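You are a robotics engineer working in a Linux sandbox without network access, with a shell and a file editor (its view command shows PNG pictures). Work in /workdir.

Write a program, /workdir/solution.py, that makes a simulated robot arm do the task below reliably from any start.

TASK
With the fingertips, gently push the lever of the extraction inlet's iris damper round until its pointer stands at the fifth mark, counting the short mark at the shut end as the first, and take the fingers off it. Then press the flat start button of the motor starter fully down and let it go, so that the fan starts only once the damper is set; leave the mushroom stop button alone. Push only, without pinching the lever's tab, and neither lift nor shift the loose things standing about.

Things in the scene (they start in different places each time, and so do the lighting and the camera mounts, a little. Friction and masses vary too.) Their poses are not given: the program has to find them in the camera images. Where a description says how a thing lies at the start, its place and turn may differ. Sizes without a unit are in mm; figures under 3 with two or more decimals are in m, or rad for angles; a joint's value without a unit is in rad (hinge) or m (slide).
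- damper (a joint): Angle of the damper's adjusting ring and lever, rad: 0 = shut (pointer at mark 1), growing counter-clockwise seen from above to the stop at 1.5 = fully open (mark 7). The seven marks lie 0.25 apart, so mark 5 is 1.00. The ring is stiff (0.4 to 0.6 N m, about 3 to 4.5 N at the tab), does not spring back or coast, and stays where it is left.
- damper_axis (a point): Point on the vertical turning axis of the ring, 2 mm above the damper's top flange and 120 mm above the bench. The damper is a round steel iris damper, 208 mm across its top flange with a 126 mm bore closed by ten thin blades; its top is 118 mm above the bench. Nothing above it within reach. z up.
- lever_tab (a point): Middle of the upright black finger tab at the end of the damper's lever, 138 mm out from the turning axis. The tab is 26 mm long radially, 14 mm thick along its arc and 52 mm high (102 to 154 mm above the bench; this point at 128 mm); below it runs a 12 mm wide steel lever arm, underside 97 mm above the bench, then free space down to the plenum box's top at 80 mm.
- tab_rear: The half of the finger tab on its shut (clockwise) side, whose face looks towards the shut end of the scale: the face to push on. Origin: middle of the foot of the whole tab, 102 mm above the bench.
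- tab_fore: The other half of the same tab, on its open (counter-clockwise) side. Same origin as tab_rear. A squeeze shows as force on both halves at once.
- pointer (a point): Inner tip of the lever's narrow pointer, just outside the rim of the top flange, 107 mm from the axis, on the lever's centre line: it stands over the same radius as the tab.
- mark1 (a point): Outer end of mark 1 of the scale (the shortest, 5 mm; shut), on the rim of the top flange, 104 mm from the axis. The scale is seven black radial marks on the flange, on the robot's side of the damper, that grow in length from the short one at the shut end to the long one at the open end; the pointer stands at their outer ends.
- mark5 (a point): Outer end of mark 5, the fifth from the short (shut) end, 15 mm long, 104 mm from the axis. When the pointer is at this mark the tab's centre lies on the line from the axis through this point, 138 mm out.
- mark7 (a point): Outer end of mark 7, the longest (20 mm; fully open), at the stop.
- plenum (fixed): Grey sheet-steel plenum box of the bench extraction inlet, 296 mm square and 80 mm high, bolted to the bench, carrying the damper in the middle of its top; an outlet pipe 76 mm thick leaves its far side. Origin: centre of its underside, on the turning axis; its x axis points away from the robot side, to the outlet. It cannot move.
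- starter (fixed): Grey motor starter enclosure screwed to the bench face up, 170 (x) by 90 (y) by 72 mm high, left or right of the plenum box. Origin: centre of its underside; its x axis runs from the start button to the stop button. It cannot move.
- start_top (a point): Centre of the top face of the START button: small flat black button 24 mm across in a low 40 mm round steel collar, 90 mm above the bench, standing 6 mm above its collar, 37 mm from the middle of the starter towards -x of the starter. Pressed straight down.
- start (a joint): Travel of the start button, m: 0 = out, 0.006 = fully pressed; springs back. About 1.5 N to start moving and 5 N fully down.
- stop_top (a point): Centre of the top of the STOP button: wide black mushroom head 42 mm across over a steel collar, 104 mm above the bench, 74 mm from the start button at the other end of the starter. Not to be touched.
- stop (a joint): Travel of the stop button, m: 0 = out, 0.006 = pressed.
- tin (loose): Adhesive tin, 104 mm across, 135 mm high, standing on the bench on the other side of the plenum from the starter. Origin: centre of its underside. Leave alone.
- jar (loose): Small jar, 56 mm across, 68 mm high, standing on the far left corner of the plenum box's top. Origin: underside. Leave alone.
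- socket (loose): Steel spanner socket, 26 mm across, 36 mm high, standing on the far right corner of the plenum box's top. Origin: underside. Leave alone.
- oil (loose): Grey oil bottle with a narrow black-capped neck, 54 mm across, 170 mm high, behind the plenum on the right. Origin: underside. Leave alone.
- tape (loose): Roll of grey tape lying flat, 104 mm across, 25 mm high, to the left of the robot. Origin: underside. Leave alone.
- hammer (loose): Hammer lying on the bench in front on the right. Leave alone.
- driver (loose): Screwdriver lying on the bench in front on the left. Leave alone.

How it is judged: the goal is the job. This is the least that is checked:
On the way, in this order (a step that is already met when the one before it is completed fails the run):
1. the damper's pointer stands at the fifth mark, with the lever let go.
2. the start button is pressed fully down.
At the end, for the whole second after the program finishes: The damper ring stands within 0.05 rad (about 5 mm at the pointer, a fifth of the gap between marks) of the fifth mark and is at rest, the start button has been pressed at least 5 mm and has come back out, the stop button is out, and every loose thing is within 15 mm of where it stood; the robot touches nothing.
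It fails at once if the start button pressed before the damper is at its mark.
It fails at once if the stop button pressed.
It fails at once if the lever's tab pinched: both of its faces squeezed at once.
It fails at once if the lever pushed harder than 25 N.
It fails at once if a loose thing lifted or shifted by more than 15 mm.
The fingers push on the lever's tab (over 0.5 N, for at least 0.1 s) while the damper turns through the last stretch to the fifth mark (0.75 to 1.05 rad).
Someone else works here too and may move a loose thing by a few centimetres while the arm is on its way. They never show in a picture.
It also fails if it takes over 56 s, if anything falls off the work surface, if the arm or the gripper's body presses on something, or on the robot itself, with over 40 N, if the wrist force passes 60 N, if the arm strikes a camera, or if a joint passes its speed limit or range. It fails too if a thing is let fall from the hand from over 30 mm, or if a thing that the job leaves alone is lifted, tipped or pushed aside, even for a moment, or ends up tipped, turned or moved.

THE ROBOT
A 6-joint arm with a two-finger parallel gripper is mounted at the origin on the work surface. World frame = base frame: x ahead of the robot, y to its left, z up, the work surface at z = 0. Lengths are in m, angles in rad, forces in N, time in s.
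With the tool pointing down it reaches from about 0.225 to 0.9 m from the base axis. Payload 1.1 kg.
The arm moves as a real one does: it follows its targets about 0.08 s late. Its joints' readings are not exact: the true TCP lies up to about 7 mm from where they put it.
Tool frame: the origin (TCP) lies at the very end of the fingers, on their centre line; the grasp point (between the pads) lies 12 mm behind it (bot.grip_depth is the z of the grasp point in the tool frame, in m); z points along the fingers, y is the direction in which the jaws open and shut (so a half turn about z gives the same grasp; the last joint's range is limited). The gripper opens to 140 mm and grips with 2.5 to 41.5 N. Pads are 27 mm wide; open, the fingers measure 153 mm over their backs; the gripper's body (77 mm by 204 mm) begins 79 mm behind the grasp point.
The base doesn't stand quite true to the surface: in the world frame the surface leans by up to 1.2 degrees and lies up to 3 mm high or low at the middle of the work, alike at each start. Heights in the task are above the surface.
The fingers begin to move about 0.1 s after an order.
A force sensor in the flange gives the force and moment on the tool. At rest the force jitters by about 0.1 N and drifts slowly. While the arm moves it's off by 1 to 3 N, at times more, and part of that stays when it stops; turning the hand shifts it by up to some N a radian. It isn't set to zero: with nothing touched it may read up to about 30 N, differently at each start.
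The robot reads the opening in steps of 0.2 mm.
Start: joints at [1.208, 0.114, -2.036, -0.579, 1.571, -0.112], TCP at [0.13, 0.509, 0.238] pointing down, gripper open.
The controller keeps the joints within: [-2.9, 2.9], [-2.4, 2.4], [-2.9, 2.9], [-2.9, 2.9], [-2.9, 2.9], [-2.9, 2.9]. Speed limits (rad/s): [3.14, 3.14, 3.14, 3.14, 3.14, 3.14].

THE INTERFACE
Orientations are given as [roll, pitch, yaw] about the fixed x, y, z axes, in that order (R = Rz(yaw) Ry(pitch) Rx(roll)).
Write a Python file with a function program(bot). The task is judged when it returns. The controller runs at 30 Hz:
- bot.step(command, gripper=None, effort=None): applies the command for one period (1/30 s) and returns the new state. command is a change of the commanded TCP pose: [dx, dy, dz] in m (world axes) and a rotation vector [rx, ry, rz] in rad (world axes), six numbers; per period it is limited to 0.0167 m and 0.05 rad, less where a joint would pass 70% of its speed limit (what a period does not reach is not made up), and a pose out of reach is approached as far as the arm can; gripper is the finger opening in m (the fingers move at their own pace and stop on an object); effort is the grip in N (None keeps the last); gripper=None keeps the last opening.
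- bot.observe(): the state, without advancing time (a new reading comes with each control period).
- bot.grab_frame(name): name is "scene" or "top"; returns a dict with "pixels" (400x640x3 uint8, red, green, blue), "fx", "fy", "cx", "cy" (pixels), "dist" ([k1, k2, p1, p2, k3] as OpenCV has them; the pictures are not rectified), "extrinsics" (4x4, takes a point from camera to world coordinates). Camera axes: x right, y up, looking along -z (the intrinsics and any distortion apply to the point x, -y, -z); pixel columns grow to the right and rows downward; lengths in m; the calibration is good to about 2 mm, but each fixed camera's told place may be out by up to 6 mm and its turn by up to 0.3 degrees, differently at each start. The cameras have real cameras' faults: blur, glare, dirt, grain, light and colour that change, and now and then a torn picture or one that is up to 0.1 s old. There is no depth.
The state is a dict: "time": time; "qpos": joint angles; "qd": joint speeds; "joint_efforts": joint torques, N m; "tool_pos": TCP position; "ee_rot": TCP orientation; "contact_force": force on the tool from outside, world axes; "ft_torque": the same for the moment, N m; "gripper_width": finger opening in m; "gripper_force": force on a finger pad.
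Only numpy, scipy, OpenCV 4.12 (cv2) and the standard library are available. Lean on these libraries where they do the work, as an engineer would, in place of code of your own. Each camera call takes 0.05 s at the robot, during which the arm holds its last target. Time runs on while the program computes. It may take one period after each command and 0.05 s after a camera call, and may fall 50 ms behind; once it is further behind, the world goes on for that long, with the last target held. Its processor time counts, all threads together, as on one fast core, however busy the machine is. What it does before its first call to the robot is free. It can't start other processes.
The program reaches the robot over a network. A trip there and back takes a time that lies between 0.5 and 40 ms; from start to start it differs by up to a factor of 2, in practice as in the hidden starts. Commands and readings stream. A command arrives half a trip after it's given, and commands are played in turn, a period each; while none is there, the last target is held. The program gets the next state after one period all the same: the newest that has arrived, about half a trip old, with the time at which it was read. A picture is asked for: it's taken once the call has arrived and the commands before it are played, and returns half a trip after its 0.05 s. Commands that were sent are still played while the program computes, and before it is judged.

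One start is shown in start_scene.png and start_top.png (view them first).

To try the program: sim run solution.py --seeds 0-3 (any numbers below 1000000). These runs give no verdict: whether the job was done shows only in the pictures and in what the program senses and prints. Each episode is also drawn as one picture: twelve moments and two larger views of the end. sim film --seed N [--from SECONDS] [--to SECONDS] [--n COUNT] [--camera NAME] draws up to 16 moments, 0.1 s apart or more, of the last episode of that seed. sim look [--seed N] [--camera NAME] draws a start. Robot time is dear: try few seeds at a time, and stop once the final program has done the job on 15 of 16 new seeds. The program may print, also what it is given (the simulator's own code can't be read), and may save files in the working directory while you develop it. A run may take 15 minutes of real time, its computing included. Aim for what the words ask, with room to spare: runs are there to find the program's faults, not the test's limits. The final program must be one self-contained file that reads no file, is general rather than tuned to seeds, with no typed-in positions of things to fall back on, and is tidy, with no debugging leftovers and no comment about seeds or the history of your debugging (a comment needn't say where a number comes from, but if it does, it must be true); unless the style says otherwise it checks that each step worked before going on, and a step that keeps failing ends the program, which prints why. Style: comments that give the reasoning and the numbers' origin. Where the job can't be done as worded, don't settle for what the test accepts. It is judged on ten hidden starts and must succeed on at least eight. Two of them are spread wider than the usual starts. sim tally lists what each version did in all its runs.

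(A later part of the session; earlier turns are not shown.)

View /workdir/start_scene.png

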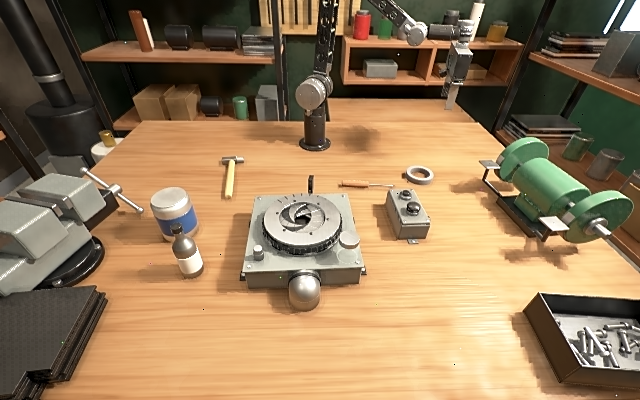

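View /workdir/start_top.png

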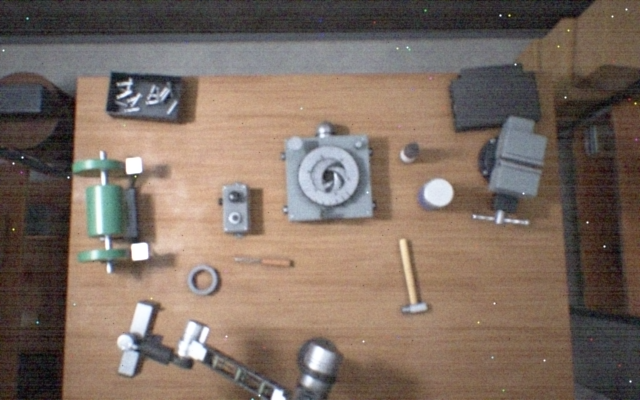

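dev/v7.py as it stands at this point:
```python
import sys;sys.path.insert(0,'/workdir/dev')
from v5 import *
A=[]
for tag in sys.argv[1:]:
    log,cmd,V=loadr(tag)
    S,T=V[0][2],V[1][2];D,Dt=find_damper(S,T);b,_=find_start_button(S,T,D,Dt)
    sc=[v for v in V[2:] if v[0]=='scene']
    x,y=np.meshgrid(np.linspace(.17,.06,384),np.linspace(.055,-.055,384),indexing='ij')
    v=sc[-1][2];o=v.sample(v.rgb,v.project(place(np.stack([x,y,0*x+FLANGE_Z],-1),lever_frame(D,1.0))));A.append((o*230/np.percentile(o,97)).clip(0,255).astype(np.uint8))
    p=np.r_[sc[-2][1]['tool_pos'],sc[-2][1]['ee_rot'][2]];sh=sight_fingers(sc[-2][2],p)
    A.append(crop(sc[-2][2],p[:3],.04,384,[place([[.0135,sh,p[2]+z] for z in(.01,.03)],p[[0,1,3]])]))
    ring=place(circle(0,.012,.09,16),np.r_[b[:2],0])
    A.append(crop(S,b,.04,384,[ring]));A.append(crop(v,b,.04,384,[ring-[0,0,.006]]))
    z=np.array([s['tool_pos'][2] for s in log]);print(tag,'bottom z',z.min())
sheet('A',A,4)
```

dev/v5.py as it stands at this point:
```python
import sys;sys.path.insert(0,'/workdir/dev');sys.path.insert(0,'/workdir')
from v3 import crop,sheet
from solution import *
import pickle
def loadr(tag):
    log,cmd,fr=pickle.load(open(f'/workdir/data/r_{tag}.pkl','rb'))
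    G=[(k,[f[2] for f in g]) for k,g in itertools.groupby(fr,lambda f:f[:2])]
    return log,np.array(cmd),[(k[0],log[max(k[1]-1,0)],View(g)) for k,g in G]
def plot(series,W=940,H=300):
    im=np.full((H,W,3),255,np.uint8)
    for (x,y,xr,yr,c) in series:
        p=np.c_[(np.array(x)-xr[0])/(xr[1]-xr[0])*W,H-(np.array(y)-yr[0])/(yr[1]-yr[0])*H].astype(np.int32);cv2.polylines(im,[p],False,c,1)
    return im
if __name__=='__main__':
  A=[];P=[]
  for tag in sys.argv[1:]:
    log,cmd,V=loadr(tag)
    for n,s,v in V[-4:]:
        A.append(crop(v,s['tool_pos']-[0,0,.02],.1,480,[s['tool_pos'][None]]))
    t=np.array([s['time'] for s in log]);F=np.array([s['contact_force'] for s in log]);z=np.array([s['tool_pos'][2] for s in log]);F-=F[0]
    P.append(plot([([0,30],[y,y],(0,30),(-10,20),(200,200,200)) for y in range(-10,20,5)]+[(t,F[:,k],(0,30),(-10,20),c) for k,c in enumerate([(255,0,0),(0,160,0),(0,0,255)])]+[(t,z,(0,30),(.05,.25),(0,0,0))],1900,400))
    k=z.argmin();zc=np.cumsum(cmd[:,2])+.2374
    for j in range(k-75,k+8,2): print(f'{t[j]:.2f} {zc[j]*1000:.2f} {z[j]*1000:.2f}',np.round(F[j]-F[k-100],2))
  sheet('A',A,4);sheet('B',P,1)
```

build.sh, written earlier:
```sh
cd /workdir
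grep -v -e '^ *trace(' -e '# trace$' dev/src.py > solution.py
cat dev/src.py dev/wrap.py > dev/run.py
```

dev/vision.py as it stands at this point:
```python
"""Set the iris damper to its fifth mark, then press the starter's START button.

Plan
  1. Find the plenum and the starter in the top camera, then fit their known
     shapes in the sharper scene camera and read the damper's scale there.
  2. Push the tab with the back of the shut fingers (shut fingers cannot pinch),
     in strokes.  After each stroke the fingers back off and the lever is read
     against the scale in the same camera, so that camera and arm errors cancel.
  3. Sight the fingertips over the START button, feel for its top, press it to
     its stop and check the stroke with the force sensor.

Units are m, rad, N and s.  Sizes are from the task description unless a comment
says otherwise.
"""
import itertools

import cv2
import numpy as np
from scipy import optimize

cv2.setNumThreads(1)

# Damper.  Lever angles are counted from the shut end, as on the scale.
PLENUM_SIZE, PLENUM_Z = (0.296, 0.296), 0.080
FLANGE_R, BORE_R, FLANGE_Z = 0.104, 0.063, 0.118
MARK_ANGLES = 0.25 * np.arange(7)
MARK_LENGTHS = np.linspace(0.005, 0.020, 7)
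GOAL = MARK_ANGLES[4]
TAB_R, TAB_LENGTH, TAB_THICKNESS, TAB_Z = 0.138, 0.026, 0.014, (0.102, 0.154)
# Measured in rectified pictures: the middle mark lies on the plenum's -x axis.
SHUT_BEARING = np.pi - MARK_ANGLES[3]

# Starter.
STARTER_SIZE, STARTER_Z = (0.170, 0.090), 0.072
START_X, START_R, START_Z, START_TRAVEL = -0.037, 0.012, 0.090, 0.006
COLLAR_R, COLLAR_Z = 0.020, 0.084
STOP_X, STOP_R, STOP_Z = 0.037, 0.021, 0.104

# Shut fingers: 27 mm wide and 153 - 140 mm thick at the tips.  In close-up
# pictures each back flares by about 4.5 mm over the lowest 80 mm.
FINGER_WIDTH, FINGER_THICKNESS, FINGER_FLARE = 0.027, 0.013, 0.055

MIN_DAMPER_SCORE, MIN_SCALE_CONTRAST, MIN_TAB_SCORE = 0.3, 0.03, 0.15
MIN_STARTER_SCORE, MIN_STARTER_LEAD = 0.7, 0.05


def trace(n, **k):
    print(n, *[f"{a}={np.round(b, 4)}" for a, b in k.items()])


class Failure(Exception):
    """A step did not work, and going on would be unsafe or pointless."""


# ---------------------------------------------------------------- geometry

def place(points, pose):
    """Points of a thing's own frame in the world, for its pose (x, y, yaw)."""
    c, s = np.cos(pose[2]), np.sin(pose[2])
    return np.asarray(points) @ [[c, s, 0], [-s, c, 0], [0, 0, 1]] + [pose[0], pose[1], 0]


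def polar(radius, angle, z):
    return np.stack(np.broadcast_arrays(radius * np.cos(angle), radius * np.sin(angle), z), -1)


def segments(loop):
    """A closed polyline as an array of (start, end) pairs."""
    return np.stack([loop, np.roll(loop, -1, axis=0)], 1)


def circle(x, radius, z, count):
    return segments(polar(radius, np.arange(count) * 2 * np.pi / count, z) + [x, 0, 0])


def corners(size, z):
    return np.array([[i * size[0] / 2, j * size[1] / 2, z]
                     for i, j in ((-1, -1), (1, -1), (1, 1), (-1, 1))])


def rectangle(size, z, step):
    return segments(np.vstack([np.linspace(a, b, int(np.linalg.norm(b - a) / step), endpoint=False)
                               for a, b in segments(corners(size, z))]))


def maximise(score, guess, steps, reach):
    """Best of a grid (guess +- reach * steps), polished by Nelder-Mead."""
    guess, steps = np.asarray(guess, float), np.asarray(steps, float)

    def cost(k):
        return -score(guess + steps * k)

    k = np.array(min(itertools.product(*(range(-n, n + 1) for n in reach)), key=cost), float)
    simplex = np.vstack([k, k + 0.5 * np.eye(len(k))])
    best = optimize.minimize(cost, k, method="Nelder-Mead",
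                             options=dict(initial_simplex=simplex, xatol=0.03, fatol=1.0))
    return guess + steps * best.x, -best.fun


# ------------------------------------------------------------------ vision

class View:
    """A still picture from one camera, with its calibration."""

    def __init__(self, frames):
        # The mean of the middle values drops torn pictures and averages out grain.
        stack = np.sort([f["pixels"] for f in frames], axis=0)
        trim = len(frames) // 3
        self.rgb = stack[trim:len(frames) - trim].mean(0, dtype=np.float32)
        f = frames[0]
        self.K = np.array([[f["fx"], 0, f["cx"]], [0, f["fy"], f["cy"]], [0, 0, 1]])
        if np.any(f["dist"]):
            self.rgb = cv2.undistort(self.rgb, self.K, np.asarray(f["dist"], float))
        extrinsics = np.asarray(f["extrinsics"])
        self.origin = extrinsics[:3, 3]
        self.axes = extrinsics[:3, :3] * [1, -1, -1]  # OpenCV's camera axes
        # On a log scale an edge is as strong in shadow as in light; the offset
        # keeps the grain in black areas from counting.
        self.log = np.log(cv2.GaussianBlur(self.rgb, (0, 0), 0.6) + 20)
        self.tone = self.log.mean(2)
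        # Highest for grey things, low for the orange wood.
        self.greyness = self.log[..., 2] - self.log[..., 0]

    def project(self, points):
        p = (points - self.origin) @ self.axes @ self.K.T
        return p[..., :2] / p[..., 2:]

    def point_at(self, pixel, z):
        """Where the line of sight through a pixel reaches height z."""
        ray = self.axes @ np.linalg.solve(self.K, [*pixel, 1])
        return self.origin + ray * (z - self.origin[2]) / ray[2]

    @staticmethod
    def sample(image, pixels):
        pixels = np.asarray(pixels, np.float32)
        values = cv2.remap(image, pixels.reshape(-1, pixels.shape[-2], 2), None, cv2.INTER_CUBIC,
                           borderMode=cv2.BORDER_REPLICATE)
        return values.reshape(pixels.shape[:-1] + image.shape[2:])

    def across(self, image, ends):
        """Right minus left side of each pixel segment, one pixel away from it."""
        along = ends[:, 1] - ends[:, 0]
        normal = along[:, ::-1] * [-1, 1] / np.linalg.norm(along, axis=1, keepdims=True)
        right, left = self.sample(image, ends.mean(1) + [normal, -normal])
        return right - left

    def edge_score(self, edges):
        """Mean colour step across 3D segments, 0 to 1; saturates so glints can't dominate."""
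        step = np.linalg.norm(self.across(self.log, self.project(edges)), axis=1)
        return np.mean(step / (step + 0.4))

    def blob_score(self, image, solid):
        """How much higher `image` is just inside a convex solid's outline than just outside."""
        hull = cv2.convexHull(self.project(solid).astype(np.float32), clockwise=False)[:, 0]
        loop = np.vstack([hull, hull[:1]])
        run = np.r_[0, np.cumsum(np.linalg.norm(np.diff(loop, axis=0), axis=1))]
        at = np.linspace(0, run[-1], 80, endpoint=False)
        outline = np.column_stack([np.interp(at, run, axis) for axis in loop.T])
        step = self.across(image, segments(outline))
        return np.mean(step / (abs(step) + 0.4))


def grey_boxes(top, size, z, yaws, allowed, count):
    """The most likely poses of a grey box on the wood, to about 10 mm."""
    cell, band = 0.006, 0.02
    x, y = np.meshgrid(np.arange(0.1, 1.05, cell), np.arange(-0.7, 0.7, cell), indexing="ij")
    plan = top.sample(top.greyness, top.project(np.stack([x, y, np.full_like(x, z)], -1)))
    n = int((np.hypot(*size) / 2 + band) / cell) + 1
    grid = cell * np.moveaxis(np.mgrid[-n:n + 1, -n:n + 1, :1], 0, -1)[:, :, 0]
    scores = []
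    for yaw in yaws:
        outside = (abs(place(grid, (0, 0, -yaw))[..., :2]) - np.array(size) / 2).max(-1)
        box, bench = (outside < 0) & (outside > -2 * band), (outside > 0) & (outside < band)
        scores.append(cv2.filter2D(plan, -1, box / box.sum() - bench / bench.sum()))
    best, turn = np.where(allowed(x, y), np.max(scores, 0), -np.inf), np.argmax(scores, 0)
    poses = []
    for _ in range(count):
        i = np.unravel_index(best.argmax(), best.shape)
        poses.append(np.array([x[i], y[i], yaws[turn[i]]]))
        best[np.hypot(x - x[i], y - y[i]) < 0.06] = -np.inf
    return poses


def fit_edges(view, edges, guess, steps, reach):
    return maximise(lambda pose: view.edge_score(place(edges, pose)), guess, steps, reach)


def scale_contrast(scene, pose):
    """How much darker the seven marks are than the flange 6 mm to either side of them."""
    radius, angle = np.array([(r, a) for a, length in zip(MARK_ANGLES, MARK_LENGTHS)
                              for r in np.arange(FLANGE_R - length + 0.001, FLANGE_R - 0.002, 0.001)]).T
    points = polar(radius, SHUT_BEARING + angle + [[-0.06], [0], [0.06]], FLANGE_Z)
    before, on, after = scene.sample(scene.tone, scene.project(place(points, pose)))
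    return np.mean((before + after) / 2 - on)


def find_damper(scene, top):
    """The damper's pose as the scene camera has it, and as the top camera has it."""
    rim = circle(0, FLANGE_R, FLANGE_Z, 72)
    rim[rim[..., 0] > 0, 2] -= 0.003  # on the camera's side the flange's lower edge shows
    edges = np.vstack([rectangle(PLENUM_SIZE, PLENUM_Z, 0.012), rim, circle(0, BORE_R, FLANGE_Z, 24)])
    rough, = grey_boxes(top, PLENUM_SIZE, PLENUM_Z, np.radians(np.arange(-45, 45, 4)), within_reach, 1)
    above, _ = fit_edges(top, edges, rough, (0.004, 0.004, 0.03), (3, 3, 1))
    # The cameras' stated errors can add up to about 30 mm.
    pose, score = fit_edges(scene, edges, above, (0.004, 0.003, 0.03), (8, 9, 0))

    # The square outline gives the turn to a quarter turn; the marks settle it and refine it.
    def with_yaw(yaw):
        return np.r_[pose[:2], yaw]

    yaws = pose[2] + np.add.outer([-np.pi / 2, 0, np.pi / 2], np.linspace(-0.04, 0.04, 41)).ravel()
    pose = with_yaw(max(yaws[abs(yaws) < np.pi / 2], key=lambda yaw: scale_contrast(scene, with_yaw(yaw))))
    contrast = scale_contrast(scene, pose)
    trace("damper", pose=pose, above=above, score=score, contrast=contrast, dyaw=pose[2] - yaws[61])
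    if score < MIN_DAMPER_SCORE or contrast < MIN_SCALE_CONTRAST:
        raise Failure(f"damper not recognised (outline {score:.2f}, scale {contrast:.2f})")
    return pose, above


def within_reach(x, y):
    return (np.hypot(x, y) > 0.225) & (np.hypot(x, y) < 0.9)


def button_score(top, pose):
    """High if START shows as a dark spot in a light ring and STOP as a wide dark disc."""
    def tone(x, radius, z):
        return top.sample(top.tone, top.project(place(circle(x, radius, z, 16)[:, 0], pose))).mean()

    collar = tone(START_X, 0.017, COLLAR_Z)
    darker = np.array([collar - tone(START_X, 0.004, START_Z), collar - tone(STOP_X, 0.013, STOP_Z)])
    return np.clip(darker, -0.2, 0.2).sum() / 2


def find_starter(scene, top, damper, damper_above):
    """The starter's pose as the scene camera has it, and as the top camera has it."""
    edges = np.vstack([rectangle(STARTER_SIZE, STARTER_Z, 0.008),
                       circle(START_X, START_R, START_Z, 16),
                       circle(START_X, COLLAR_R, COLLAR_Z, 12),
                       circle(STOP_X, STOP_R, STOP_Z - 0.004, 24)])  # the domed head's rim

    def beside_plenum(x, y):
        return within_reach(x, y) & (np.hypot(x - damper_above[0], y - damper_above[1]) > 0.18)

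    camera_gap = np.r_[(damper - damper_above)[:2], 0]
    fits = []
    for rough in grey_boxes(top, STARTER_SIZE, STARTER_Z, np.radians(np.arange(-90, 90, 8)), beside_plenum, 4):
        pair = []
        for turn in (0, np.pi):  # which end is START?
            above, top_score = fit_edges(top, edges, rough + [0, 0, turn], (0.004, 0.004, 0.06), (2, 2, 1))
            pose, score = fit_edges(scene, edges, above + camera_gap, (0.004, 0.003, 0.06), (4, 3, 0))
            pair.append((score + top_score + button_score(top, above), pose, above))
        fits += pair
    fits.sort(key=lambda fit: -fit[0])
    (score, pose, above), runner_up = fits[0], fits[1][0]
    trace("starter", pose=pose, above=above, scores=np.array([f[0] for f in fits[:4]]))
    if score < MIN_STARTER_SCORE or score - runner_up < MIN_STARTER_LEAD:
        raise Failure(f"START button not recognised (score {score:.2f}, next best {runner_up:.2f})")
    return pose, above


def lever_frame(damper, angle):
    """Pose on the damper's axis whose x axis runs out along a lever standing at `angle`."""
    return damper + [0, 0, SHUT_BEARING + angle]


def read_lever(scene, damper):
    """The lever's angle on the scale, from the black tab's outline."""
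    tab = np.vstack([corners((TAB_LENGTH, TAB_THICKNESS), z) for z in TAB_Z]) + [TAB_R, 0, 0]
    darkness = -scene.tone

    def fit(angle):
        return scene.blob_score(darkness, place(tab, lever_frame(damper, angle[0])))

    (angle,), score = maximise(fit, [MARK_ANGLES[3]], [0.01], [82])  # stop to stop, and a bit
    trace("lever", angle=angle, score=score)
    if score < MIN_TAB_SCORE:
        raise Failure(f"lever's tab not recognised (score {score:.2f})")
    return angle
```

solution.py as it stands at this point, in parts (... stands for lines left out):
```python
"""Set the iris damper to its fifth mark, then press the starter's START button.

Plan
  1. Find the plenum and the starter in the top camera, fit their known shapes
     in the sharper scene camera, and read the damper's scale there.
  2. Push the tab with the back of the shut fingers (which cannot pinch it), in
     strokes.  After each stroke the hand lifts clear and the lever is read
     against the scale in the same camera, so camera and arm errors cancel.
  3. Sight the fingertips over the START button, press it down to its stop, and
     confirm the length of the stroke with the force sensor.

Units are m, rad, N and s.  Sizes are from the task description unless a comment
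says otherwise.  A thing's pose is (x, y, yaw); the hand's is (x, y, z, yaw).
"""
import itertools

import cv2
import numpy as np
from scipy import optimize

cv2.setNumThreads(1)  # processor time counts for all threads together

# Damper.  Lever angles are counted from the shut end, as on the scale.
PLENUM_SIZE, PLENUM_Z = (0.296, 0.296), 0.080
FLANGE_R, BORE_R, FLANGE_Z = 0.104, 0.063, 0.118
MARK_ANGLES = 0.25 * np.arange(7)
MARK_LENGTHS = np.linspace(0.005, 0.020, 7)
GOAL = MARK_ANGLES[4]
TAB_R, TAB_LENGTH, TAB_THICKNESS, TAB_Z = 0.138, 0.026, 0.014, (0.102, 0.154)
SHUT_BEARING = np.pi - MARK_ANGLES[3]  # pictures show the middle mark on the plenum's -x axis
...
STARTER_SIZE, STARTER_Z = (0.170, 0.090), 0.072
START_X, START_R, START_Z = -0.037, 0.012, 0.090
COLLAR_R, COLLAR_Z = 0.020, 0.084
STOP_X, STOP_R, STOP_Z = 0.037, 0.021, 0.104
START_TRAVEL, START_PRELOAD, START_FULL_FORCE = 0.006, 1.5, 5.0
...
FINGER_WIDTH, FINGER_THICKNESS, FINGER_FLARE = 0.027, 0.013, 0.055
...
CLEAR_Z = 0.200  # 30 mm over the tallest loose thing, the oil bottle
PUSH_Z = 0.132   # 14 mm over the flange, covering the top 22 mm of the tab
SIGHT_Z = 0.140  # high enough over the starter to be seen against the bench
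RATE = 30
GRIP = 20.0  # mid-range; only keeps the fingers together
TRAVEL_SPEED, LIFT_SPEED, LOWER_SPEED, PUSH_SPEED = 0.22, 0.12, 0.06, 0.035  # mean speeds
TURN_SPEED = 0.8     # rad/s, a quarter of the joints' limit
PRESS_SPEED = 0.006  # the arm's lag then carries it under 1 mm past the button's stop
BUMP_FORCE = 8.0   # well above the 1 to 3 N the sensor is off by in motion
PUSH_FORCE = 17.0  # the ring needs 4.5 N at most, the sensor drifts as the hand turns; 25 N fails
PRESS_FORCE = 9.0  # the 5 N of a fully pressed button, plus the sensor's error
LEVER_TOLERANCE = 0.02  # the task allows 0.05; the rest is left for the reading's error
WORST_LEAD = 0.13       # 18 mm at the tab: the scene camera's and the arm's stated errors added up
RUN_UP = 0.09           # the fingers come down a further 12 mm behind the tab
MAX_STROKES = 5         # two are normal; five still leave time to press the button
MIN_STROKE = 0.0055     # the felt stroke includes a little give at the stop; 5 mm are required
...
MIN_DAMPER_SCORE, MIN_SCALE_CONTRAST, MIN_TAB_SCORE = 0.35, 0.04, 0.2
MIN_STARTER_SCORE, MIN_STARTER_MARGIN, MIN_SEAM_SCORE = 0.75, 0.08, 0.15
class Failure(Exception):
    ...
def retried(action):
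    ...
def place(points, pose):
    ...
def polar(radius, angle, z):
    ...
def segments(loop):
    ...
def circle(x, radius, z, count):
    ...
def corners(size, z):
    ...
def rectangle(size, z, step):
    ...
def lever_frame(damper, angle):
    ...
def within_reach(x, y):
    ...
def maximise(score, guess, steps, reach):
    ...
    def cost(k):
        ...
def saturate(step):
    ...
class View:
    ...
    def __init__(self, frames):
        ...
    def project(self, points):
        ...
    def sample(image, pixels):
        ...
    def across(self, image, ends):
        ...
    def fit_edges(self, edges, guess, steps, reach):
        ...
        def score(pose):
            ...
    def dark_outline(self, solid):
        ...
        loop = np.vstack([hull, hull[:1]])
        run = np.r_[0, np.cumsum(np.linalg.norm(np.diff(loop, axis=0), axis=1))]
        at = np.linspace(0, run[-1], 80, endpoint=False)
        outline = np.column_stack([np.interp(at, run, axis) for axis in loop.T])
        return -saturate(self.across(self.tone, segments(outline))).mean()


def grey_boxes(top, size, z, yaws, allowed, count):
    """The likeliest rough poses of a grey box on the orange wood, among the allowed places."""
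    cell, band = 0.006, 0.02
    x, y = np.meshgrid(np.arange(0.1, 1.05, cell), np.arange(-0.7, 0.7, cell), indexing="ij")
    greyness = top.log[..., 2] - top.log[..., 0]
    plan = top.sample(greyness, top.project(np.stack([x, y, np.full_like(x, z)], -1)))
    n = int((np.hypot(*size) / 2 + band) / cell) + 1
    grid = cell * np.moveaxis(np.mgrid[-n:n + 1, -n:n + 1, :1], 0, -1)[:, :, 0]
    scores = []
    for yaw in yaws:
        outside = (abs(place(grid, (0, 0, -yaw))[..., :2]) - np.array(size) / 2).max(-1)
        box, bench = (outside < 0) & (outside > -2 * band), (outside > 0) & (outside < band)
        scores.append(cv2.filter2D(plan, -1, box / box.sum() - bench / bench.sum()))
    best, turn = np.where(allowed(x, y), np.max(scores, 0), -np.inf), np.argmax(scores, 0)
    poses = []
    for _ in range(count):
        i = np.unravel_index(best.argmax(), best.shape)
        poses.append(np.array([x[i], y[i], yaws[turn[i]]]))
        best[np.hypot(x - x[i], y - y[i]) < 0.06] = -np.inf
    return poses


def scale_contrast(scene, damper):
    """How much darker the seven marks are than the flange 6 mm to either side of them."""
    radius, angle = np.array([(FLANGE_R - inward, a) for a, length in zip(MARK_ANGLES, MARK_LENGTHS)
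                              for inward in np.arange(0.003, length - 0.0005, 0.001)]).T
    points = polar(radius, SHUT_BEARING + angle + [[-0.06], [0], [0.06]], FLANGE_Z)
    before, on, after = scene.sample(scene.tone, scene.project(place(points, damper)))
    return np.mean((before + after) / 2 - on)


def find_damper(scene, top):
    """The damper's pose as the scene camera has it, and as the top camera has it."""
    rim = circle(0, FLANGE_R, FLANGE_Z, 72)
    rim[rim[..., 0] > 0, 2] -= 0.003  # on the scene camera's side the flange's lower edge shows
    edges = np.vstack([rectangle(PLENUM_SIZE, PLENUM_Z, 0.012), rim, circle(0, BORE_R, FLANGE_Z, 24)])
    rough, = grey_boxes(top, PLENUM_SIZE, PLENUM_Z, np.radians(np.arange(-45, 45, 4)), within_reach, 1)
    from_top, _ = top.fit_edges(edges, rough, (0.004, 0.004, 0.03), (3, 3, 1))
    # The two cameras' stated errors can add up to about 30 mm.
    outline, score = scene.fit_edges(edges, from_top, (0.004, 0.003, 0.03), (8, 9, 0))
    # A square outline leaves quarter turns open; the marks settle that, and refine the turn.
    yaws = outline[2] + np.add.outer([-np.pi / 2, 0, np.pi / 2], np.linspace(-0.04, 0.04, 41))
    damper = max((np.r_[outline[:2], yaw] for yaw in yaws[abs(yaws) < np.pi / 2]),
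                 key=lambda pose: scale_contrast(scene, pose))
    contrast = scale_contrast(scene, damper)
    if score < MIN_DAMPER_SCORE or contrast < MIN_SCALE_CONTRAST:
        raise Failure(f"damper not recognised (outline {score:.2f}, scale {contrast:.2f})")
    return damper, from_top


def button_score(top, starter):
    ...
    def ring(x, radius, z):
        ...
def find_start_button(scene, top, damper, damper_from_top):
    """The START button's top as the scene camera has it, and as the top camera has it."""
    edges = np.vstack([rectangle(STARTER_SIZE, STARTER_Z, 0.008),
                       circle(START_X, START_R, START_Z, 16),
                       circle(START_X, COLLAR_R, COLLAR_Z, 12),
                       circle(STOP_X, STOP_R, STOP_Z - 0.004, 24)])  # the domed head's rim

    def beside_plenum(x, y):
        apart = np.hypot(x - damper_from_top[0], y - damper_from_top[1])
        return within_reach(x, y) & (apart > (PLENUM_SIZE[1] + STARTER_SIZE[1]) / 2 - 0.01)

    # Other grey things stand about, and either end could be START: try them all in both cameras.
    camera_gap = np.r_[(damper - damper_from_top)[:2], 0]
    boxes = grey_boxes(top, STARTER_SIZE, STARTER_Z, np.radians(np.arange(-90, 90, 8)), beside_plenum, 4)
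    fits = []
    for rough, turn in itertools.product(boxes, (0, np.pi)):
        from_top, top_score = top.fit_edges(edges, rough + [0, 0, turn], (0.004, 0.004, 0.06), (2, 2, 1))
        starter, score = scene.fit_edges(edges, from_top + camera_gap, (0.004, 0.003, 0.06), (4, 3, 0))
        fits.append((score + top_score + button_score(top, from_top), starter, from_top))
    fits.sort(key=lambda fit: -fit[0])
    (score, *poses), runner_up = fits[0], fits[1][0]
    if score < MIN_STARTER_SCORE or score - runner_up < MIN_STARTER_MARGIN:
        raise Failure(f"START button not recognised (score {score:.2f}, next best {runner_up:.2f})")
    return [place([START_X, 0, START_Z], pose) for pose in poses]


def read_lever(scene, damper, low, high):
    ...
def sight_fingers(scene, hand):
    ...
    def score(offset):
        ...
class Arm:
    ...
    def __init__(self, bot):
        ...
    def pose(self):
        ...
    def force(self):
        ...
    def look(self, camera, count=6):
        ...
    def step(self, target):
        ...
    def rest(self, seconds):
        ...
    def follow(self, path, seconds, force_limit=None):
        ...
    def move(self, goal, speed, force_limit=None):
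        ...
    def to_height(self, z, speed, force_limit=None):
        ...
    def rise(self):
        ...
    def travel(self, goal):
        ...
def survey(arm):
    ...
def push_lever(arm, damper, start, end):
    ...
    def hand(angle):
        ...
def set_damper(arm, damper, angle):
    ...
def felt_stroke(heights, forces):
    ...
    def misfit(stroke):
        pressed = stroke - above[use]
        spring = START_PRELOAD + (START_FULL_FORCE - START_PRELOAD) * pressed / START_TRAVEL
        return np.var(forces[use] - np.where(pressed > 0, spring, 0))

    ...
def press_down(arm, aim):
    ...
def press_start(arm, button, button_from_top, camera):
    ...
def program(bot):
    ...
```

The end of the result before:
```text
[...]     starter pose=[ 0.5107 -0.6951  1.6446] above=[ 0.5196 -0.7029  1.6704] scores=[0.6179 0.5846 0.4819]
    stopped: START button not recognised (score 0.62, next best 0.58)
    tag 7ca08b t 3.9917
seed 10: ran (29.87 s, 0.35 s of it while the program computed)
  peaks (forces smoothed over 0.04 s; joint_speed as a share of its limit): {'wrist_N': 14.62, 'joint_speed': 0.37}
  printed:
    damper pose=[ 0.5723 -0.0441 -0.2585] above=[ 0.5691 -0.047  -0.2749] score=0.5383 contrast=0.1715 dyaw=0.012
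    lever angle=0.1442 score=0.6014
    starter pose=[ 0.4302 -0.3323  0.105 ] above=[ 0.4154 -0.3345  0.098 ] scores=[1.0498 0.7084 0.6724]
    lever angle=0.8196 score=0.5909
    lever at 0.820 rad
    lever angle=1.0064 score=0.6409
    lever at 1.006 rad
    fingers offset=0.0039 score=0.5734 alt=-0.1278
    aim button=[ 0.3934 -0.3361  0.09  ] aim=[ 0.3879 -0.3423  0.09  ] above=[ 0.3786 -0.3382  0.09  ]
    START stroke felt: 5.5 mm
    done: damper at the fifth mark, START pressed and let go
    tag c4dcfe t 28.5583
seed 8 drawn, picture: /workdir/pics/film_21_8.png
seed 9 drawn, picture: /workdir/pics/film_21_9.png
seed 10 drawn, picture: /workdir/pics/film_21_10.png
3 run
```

```bash
cd /workdir; python3 dev/v7.py 14e8bb c4dcfe; cp pics/A.png pics/C.png; python3 - <<'E'
import sys;sys.path.insert(0,'/workdir/dev')
from v5 import *
log,cmd,V=loadr('c4dcfe')
z=np.array([s['tool_pos'][2] for s in log]);k=z.argmin();F=np.array([s['contact_force'] for s in log])
for j in range(k-75,k+2,2): print(np.round(log[j]['tool_pos']*1000,1),np.round(F[j]-F[k-100],1))
log,cmd,fr=pickle.load(open('data/r_7ca08b.pkl','rb'))
S=View([f[2] for f in fr[:9]]);T=View([f[2] for f in fr[9:15]])
cv2.imwrite('pics/A.png',cv2.resize(np.hstack([S.rgb,T.rgb]),None,fx=1.5,fy=1.5,interpolation=cv2.INTER_CUBIC)[...,::-1].clip(0,255).astype(np.uint8))
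print(np.round(grey_boxes(T,STARTER_SIZE,STARTER_Z,np.radians(np.arange(-90,90,8)),lambda x,y:within_reach(x,y)&(np.hypot(x-.597,y+.1)>.183),10),3))
E
```

View /workdir/pics/A.png

View /workdir/pics/C.png

```text
14e8bb bottom z 0.08289526654533455
c4dcfe bottom z 0.08099763405082555
[ 388.2 -341.6   93.5] [-0.   0.1  0.4]
[ 388.2 -341.6   93.1] [-0.1  0.1  0.1]
[ 388.2 -341.6   92.7] [ 0.5 -0.1  0.8]
[ 388.2 -341.7   92.4] [ 0.4 -0.4  0.5]
[ 388.2 -341.6   91.9] [ 0.1 -0.   0.7]
[ 388.2 -341.6   91.6] [0.3 0.1 0.9]
[ 388.2 -341.6   91.1] [0.5 0.  0.7]
[ 388.2 -341.6   90.7] [-0.   0.1  0.7]
[ 388.2 -341.6   90.3] [0.  0.1 1. ]
[ 388.2 -341.6   89.9] [0.4 0.4 0.8]
[ 388.2 -341.6   89.6] [0.1 0.6 1. ]
[ 388.2 -341.6   89.2] [0.2 0.2 1. ]
[ 388.2 -341.6   88.7] [0.3 0.3 0.8]
[ 388.2 -341.6   88.3] [-0.1  0.3  0.7]
[ 388.2 -341.6   88. ] [0.2 0.5 0.7]
[ 388.2 -341.6   87.5] [0.1 0.6 0.1]
[ 388.2 -341.6   87.2] [-0.7  0.6  1.5]
[ 388.2 -341.6   86.8] [-0.4  0.7  1.4]
[ 388.2 -341.7   86.5] [-0.4  0.8  1.8]
[ 388.2 -341.7   86.1] [-0.7  1.   2.1]
[ 388.2 -341.7   85.7] [-0.7  1.3  2.4]
[ 388.2 -341.7   85.3] [-0.5  1.6  2.7]
[ 388.2 -341.7   84.9] [-0.1  1.1  2.7]
[ 388.2 -341.6   84.5] [-0.9  1.7  2.8]
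[ 388.2 -341.7   84.1] [-1.2  1.7  3.1]
[ 388.2 -341.7   83.7] [-1.5  1.6  3.7]
[ 388.2 -341.6   83.3] [-1.2  1.9  3.7]
[ 388.3 -341.6   82.9] [-1.6  1.5  4.2]
[ 388.3 -341.6   82.5] [-1.4  2.2  4.7]
[ 388.3 -341.6   82.1] [-1.7  2.6  4.8]
[ 388.3 -341.6   81.7] [-1.7  2.   4.3]
[ 388.3 -341.6   81.3] [-1.1  2.2  4.9]
[ 388.3 -341.7   81. ] [-4.2  4.8 11.1]
[ 388.3 -341.7   81. ] [-4.5  5.5 12.7]
[ 388.3 -341.7   81. ] [-4.9  5.5 12.5]
[ 388.3 -341.7   81. ] [-4.8  5.5 12.6]
[ 388.4 -341.7   81. ] [-4.8  5.6 12.6]
[ 388.3 -341.7   81. ] [-4.7  5.7 12.4]
[ 388.3 -341.7   81. ] [-4.9  5.5 12.3]
[[ 0.106  0.428  0.105]
 [ 0.514 -0.7   -1.571]
 [ 0.508 -0.376 -1.431]
 [ 0.148  0.62  -0.175]
 [ 0.508  0.314  0.244]
 [ 0.574 -0.688  1.501]
 [ 0.502 -0.316 -1.571]
 [ 0.22   0.596 -0.454]
 [ 0.622 -0.646  0.244]
 [ 0.1    0.656  1.361]]
```

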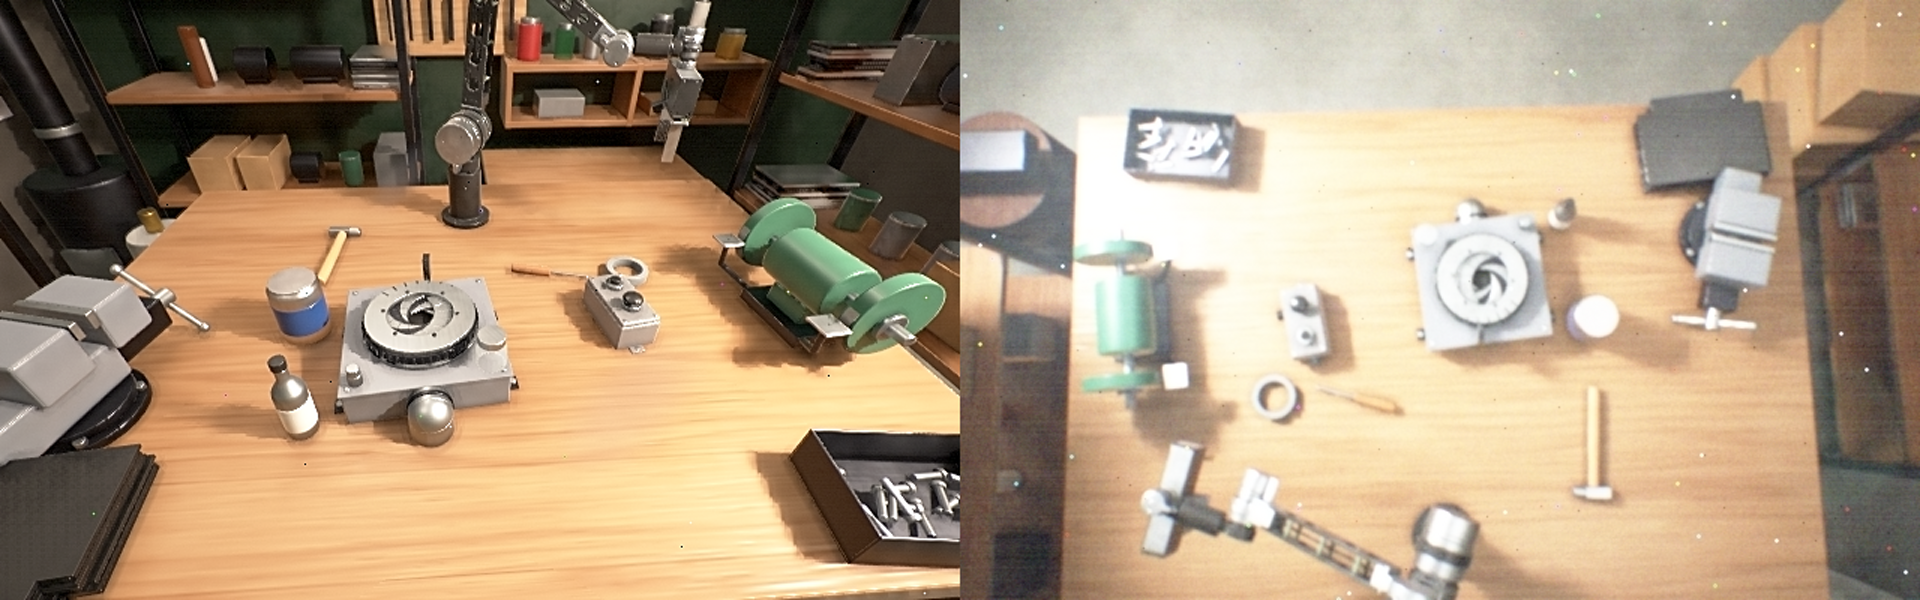

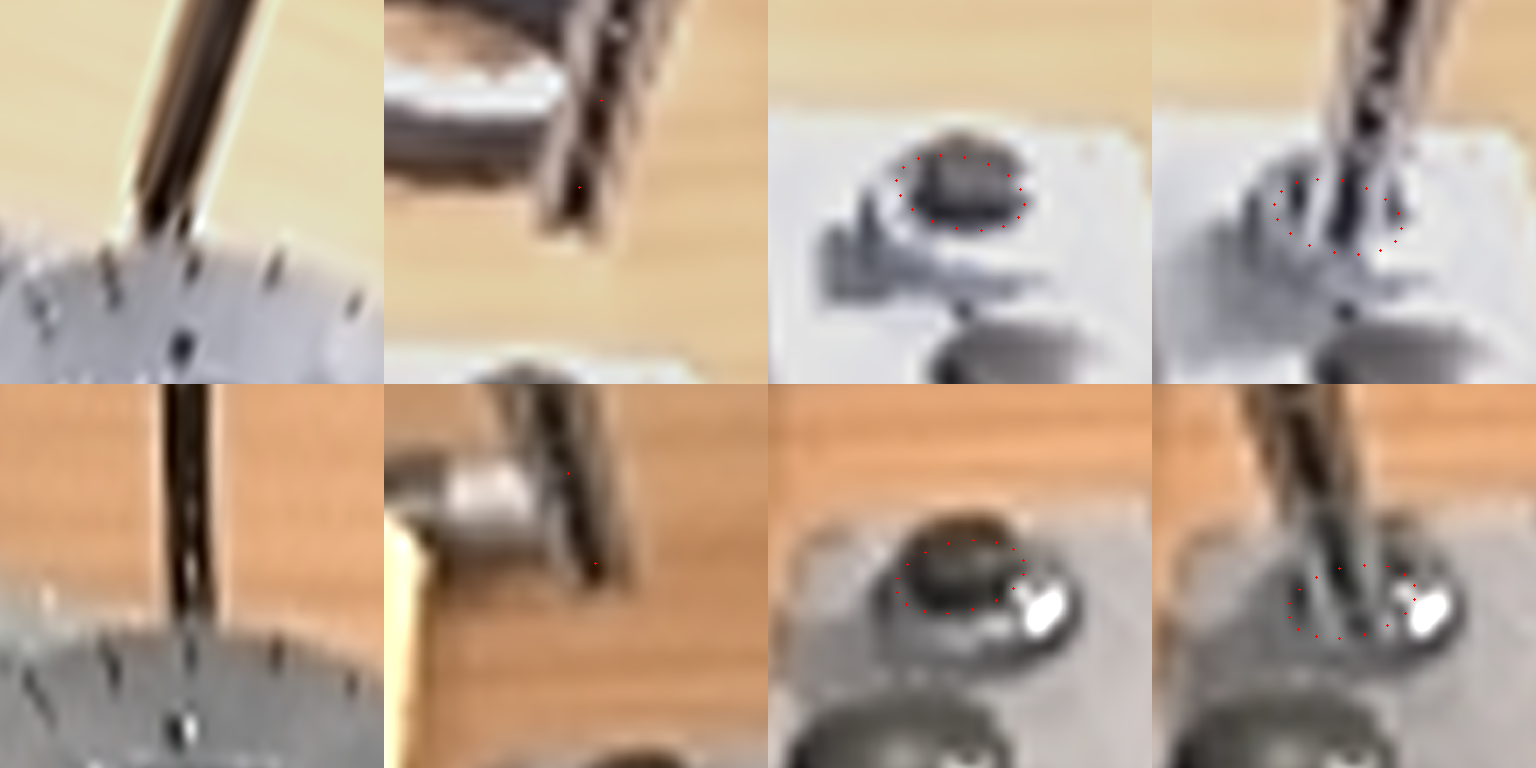

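```bash
cd /workdir; python3 - <<'E'
s=open('dev/src.py').read()
def r(a,b):
    global s
    assert s.count(a)==1,a
    s=s.replace(a,b)
def between(a,b,new):
    global s
    i=s.index(a);j=s.index(b,i);s=s[:i]+new+s[j:]
between('def grey_boxes','def scale_contrast','''def likely_boxes(view, size, z, yaws, allowed, count):
    """The likeliest rough poses of a box whose top is at height z, among the allowed places.

    Goes by straight edges in a plan view, which survive glare better than colours do.
    """
    cell = 0.005
    x, y = np.meshgrid(np.arange(0.1, 1.05, cell), np.arange(-0.7, 0.7, cell), indexing="ij")
    plan = view.sample(view.log, view.project(np.stack([x, y, np.full_like(x, z)], -1)))
    gx, gy = np.gradient(plan, 0.5, axis=(0, 1))  # the step across two cells
    xx, xy, yy = (gx * gx).sum(2), (gx * gy).sum(2), (gy * gy).sum(2)
    n = int(np.hypot(*size) / 2 / cell) + 2
    grid = cell * np.moveaxis(np.mgrid[-n:n + 1, -n:n + 1, :1], 0, -1)[:, :, 0]
    scores = []
    for yaw in yaws:
        swing = (xx - yy) / 2 * np.cos(2 * yaw) + xy * np.sin(2 * yaw)
        along, across = (saturate(np.sqrt(abs((xx + yy) / 2 + sign * swing))) for sign in (1, -1))
        # The ends must show a step along the box and none across it, the sides the reverse.
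        u, v = np.moveaxis(abs(place(grid, (0, 0, -yaw))[..., :2]) - np.array(size) / 2, -1, 0)
        ends, sides = (np.clip(1 - abs(a) / cell, 0, 1) * (b < 0) for a, b in ((u, v), (v, u)))
        kernel = ends / ends.sum() - sides / sides.sum()
        scores.append(cv2.filter2D((along - across).astype(np.float32), -1, kernel))
    best, turn = np.where(allowed(x, y), np.max(scores, 0), -np.inf), np.argmax(scores, 0)
    poses = []
    for _ in range(count):
        i = np.unravel_index(best.argmax(), best.shape)
        poses.append(np.array([x[i], y[i], yaws[turn[i]]]))
        best[np.hypot(x - x[i], y - y[i]) < 0.03] = -np.inf
    return poses


''')
between('    rough, = grey_boxes','    # The two cameras','''    boxes = likely_boxes(top, PLENUM_SIZE, PLENUM_Z, np.radians(np.arange(-45, 45, 3)), within_reach, 3)
    from_top, _ = max((top.fit_edges(edges, box, (0.004, 0.004, 0.03), (2, 2, 1)) for box in boxes),
                      key=lambda fit: fit[1])
''')
between('    def beside_plenum','    fits = []','''    def beside_plenum(x, y):
        ahead, aside = x - damper[0], y - damper[1]
        return within_reach(x, y) & (np.hypot(ahead, aside) > 0.18) & (abs(aside) > abs(ahead) / 2)

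    # Either camera may be dazzled, so both propose boxes.  Other things look like boxes
    # too, and either end could be START: every reading is scored in both cameras.
    camera_gap = np.r_[(damper - damper_from_top)[:2], 0]
    search = STARTER_SIZE, STARTER_Z, np.radians(np.arange(-90, 90, 6)), beside_plenum, 4
    boxes = likely_boxes(top, *search) + [box - camera_gap for box in likely_boxes(scene, *search)]
''')
r('''(0.004, 0.004, 0.06), (2, 2, 1))
        starter''','''(0.004, 0.004, 0.06), (3, 3, 1))
        starter''')
between('    fits.sort(','    trace("starter"','''    score, *poses = max(fits, key=lambda fit: fit[0])
    buttons = [place([START_X, 0, START_Z], pose) for pose in poses]
    runner_up = max(other for other, pose, _ in fits
                    if np.linalg.norm(place([START_X, 0, START_Z], pose) - buttons[0]) > 2 * START_R)
''')
r('scores=np.array([f[0] for f in fits[:3]])','scores=[score, runner_up]')
r('    return [place([START_X, 0, START_Z], pose) for pose in poses]\n','    return buttons\n')
r('''        return np.var(forces[use] - np.where(pressed > 0, spring, 0))
''','''        rest = forces[use] - np.where(pressed > 0, spring, 0)
        return np.var(signal.detrend(rest))  # the sensor's offset and drift are unknown
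''')
r('from scipy import optimize','from scipy import optimize, signal')
r('''  1. Find the plenum and the starter in the top camera, fit their known shapes
     in the sharper scene camera, and read the damper's scale there.''','''  1. Find the plenum and the starter by fitting their known edges in both
     cameras, and read the damper's scale in the sharper scene camera.''')
open('dev/src.py','w').write(s)
E
sh dev/build.sh
cat > dev/v8.py <<'E'
import sys,glob,time,pickle,copy;sys.path.insert(0,'/workdir/dev')
import run,numpy as np,cv2
from run import *
np.set_printoptions(precision=3,suppress=True)
T_={}
run.trace=lambda n,**k:T_.__setitem__(n,k)
def glare(fr,v,P,amp):
    u=v.project(P);yy,xx=np.mgrid[:400,:640];g=amp*np.exp(-((xx-u[0])**2+(yy-u[1])**2)/2/70**2)[...,None]
    return View([dict(f,pixels=(f['pixels']+g).clip(0,255).astype(np.uint8)) for f in fr])
for p in sorted(glob.glob('/workdir/data/r_*')):
    log,cmd,fr=pickle.load(open(p,'rb'));fs=[f[2] for f in fr[:9]];ft=[f[2] for f in fr[9:15]];S=View(fs);T=View(ft)
    t=time.time();D,Dt=find_damper(S,T);b,bt=find_start_button(S,T,D,Dt);t=time.time()-t
    z=np.array([s['tool_pos'][2] for s in log] or [0]);k=z.argmin();F=np.array([s['contact_force'][2] for s in log])
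    st=felt_stroke(z[k-110:k+1],F[k-110:k+1]) if k>200 else 0
    rank=lambda v,q:[np.hypot(*(c-q)[:2])<.015 for c in likely_boxes(v,STARTER_SIZE, STARTER_Z, np.radians(np.arange(-90, 90, 6)),lambda x,y:within_reach(x,y)&(np.hypot(x-D[0],y-D[1])>.18)&(abs(y-D[1])>abs(x-D[0])/2),4)]
    print(p[-10:-4],D,b[:2],bt[:2],np.array(T_['starter']['scores']),f'{t:.1f}s stroke {st*1000:.1f}',np.int8(rank(T,T_['starter']['above'])),np.int8(rank(S,T_['starter']['pose'])))
    out=[]
    for nm,P in(('b',b),('d',np.r_[D[:2],.1])):
      for cam in 'st':
        s2,t2=(glare(fs,S,P,100),T) if cam=='s' else (S,glare(ft,T,P,100))
        try:
            D2,Dt2=find_damper(s2,t2);b2,bt2=find_start_button(s2,t2,D2,Dt2);a=read_lever(s2,D2,-.05,1.55)-read_lever(S,D,-.05,1.55)
            out.append(f"{nm}{cam}: {np.linalg.norm(b2+bt2-b-bt)*500:.0f}mm {a:.3f} {np.array(T_['starter']['scores']).round(2)}")
        except Failure as e: out.append(f'{nm}{cam}: {e}')
    print('      ',' | '.join(out))
E
python3 dev/v8.py
```

```text
1185d1 [ 0.593 -0.037 -0.247] [ 0.431 -0.345] [ 0.422 -0.352] [1.108 0.7  ] 0.8s stroke 6.3 [1 0 0 0] [0 1 0 0]
       bs: 2mm 0.003 [0.93 0.77] | bt: 3mm 0.000 [0.89 0.73] | ds: 2mm 0.003 [1.05 0.76] | dt: 2mm 0.001 [1.07 0.77]
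14e8bb [0.579 0.016 0.035] [0.544 0.315] [0.529 0.318] [1.075 0.808] 0.8s stroke 6.2 [1 0 0 0] [0 1 0 0]
       bs: 0mm -0.003 [0.8  0.62] | bt: 0mm 0.000 [0.82 0.68] | ds: damper not recognised (outline 0.25, scale 0.01) | dt: 1mm 0.001 [0.93 0.78]
346bf0 [ 0.548 -0.066  0.024] [ 0.512 -0.406] [ 0.518 -0.403] [1.059 0.664] 0.8s stroke 6.4 [1 0 0 0] [0 0 1 0]
       bs: 2mm 0.001 [0.89 0.58] | bt: 2mm 0.001 [0.8  0.58] | ds: damper not recognised (outline 0.26, scale 0.07) | dt: damper not recognised (outline 0.20, scale 0.01)
7ca08b [ 0.588 -0.101  0.119] [0.466 0.316] [0.478 0.315] [1.058 0.8  ] 0.9s stroke 0.0 [1 0 0 0] [1 0 0 0]
       bs: 0mm 0.000 [0.85 0.62] | bt: START button not recognised (score 0.67, next best 0.60) | ds: 0mm 0.003 [1.03 0.77] | dt: lever's tab not recognised (score 0.10)
8cd68b [0.672 0.141 0.184] [ 0.539 -0.307] [ 0.524 -0.292] [1.026 0.701] 0.9s stroke 6.3 [1 0 0 0] [1 0 0 0]
       bs: 0mm -0.001 [0.9 0.7] | bt: 0mm 0.000 [0.83 0.69] | ds: 0mm -0.002 [1.01 0.73] | dt: 0mm -0.003 [0.99 0.69]
8e1503 [ 0.665 -0.032 -0.507] [ 0.435 -0.34 ] [ 0.437 -0.33 ] [1.035 0.678] 0.8s stroke 6.2 [1 0 0 0] [1 0 0 0]
       bs: 0mm -0.002 [0.86 0.72] | bt: 0mm -0.000 [0.92 0.61] | ds: damper not recognised (outline 0.34, scale 0.14) | dt: 0mm -0.001 [0.99 0.65]
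967765 [ 0.683  0.121 -0.361] [ 0.484 -0.276] [ 0.489 -0.28 ] [0.971 0.708] 0.8s stroke 0.0 [0 0 1 0] [1 0 0 0]
       bs: 0mm -0.000 [0.83 0.71] | bt: 0mm 0.000 [0.82 0.71] | ds: 0mm -0.002 [0.95 0.69] | dt: 0mm 0.001 [0.94 0.7 ]
b57d48 [0.588 0.    0.091] [0.356 0.288] [0.354 0.292] [1.119 0.843] 0.9s stroke 6.1 [1 0 0 0] [1 0 0 0]
       bs: 0mm -0.001 [0.96 0.69] | bt: 0mm -0.001 [0.94 0.7 ] | ds: 0mm -0.002 [1.04 0.79] | dt: 0mm 0.001 [1.05 0.82]
c4dcfe [ 0.573 -0.044 -0.26 ] [ 0.393 -0.336] [ 0.379 -0.338] [1.05  0.719] 0.9s stroke 6.2 [1 0 0 0] [1 0 0 0]
       bs: 0mm -0.005 [0.91 0.7 ] | bt: START button not recognised (score 0.77, next best 0.70) | ds: 0mm -0.007 [0.99 0.7 ] | dt: damper not recognised (outline 0.30, scale 0.02)
f9c840 [ 0.595 -0.14  -0.077] [0.517 0.266] [0.514 0.262] [1.056 0.749] 0.8s stroke 6.3 [1 0 0 0] [1 0 0 0]
       bs: 1mm 0.000 [0.85 0.65] | bt: 0mm 0.001 [0.94 0.65] | ds: 4mm -0.001 [1.04 0.76] | dt: 0mm 0.000 [1.01 0.72]
fa99d3 [ 0.638 -0.062 -0.22 ] [ 0.519 -0.38 ] [ 0.521 -0.386] [1.031 0.81 ] 0.8s stroke 6.2 [1 0 0 0] [0 0 0 0]
       bs: START button not recognised (score 0.86, next best 0.81) | bt: START button not recognised (score 0.87, next best 0.81) | ds: 0mm 0.000 [0.99 0.82] | dt: 0mm 0.001 [0.96 0.81]
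```

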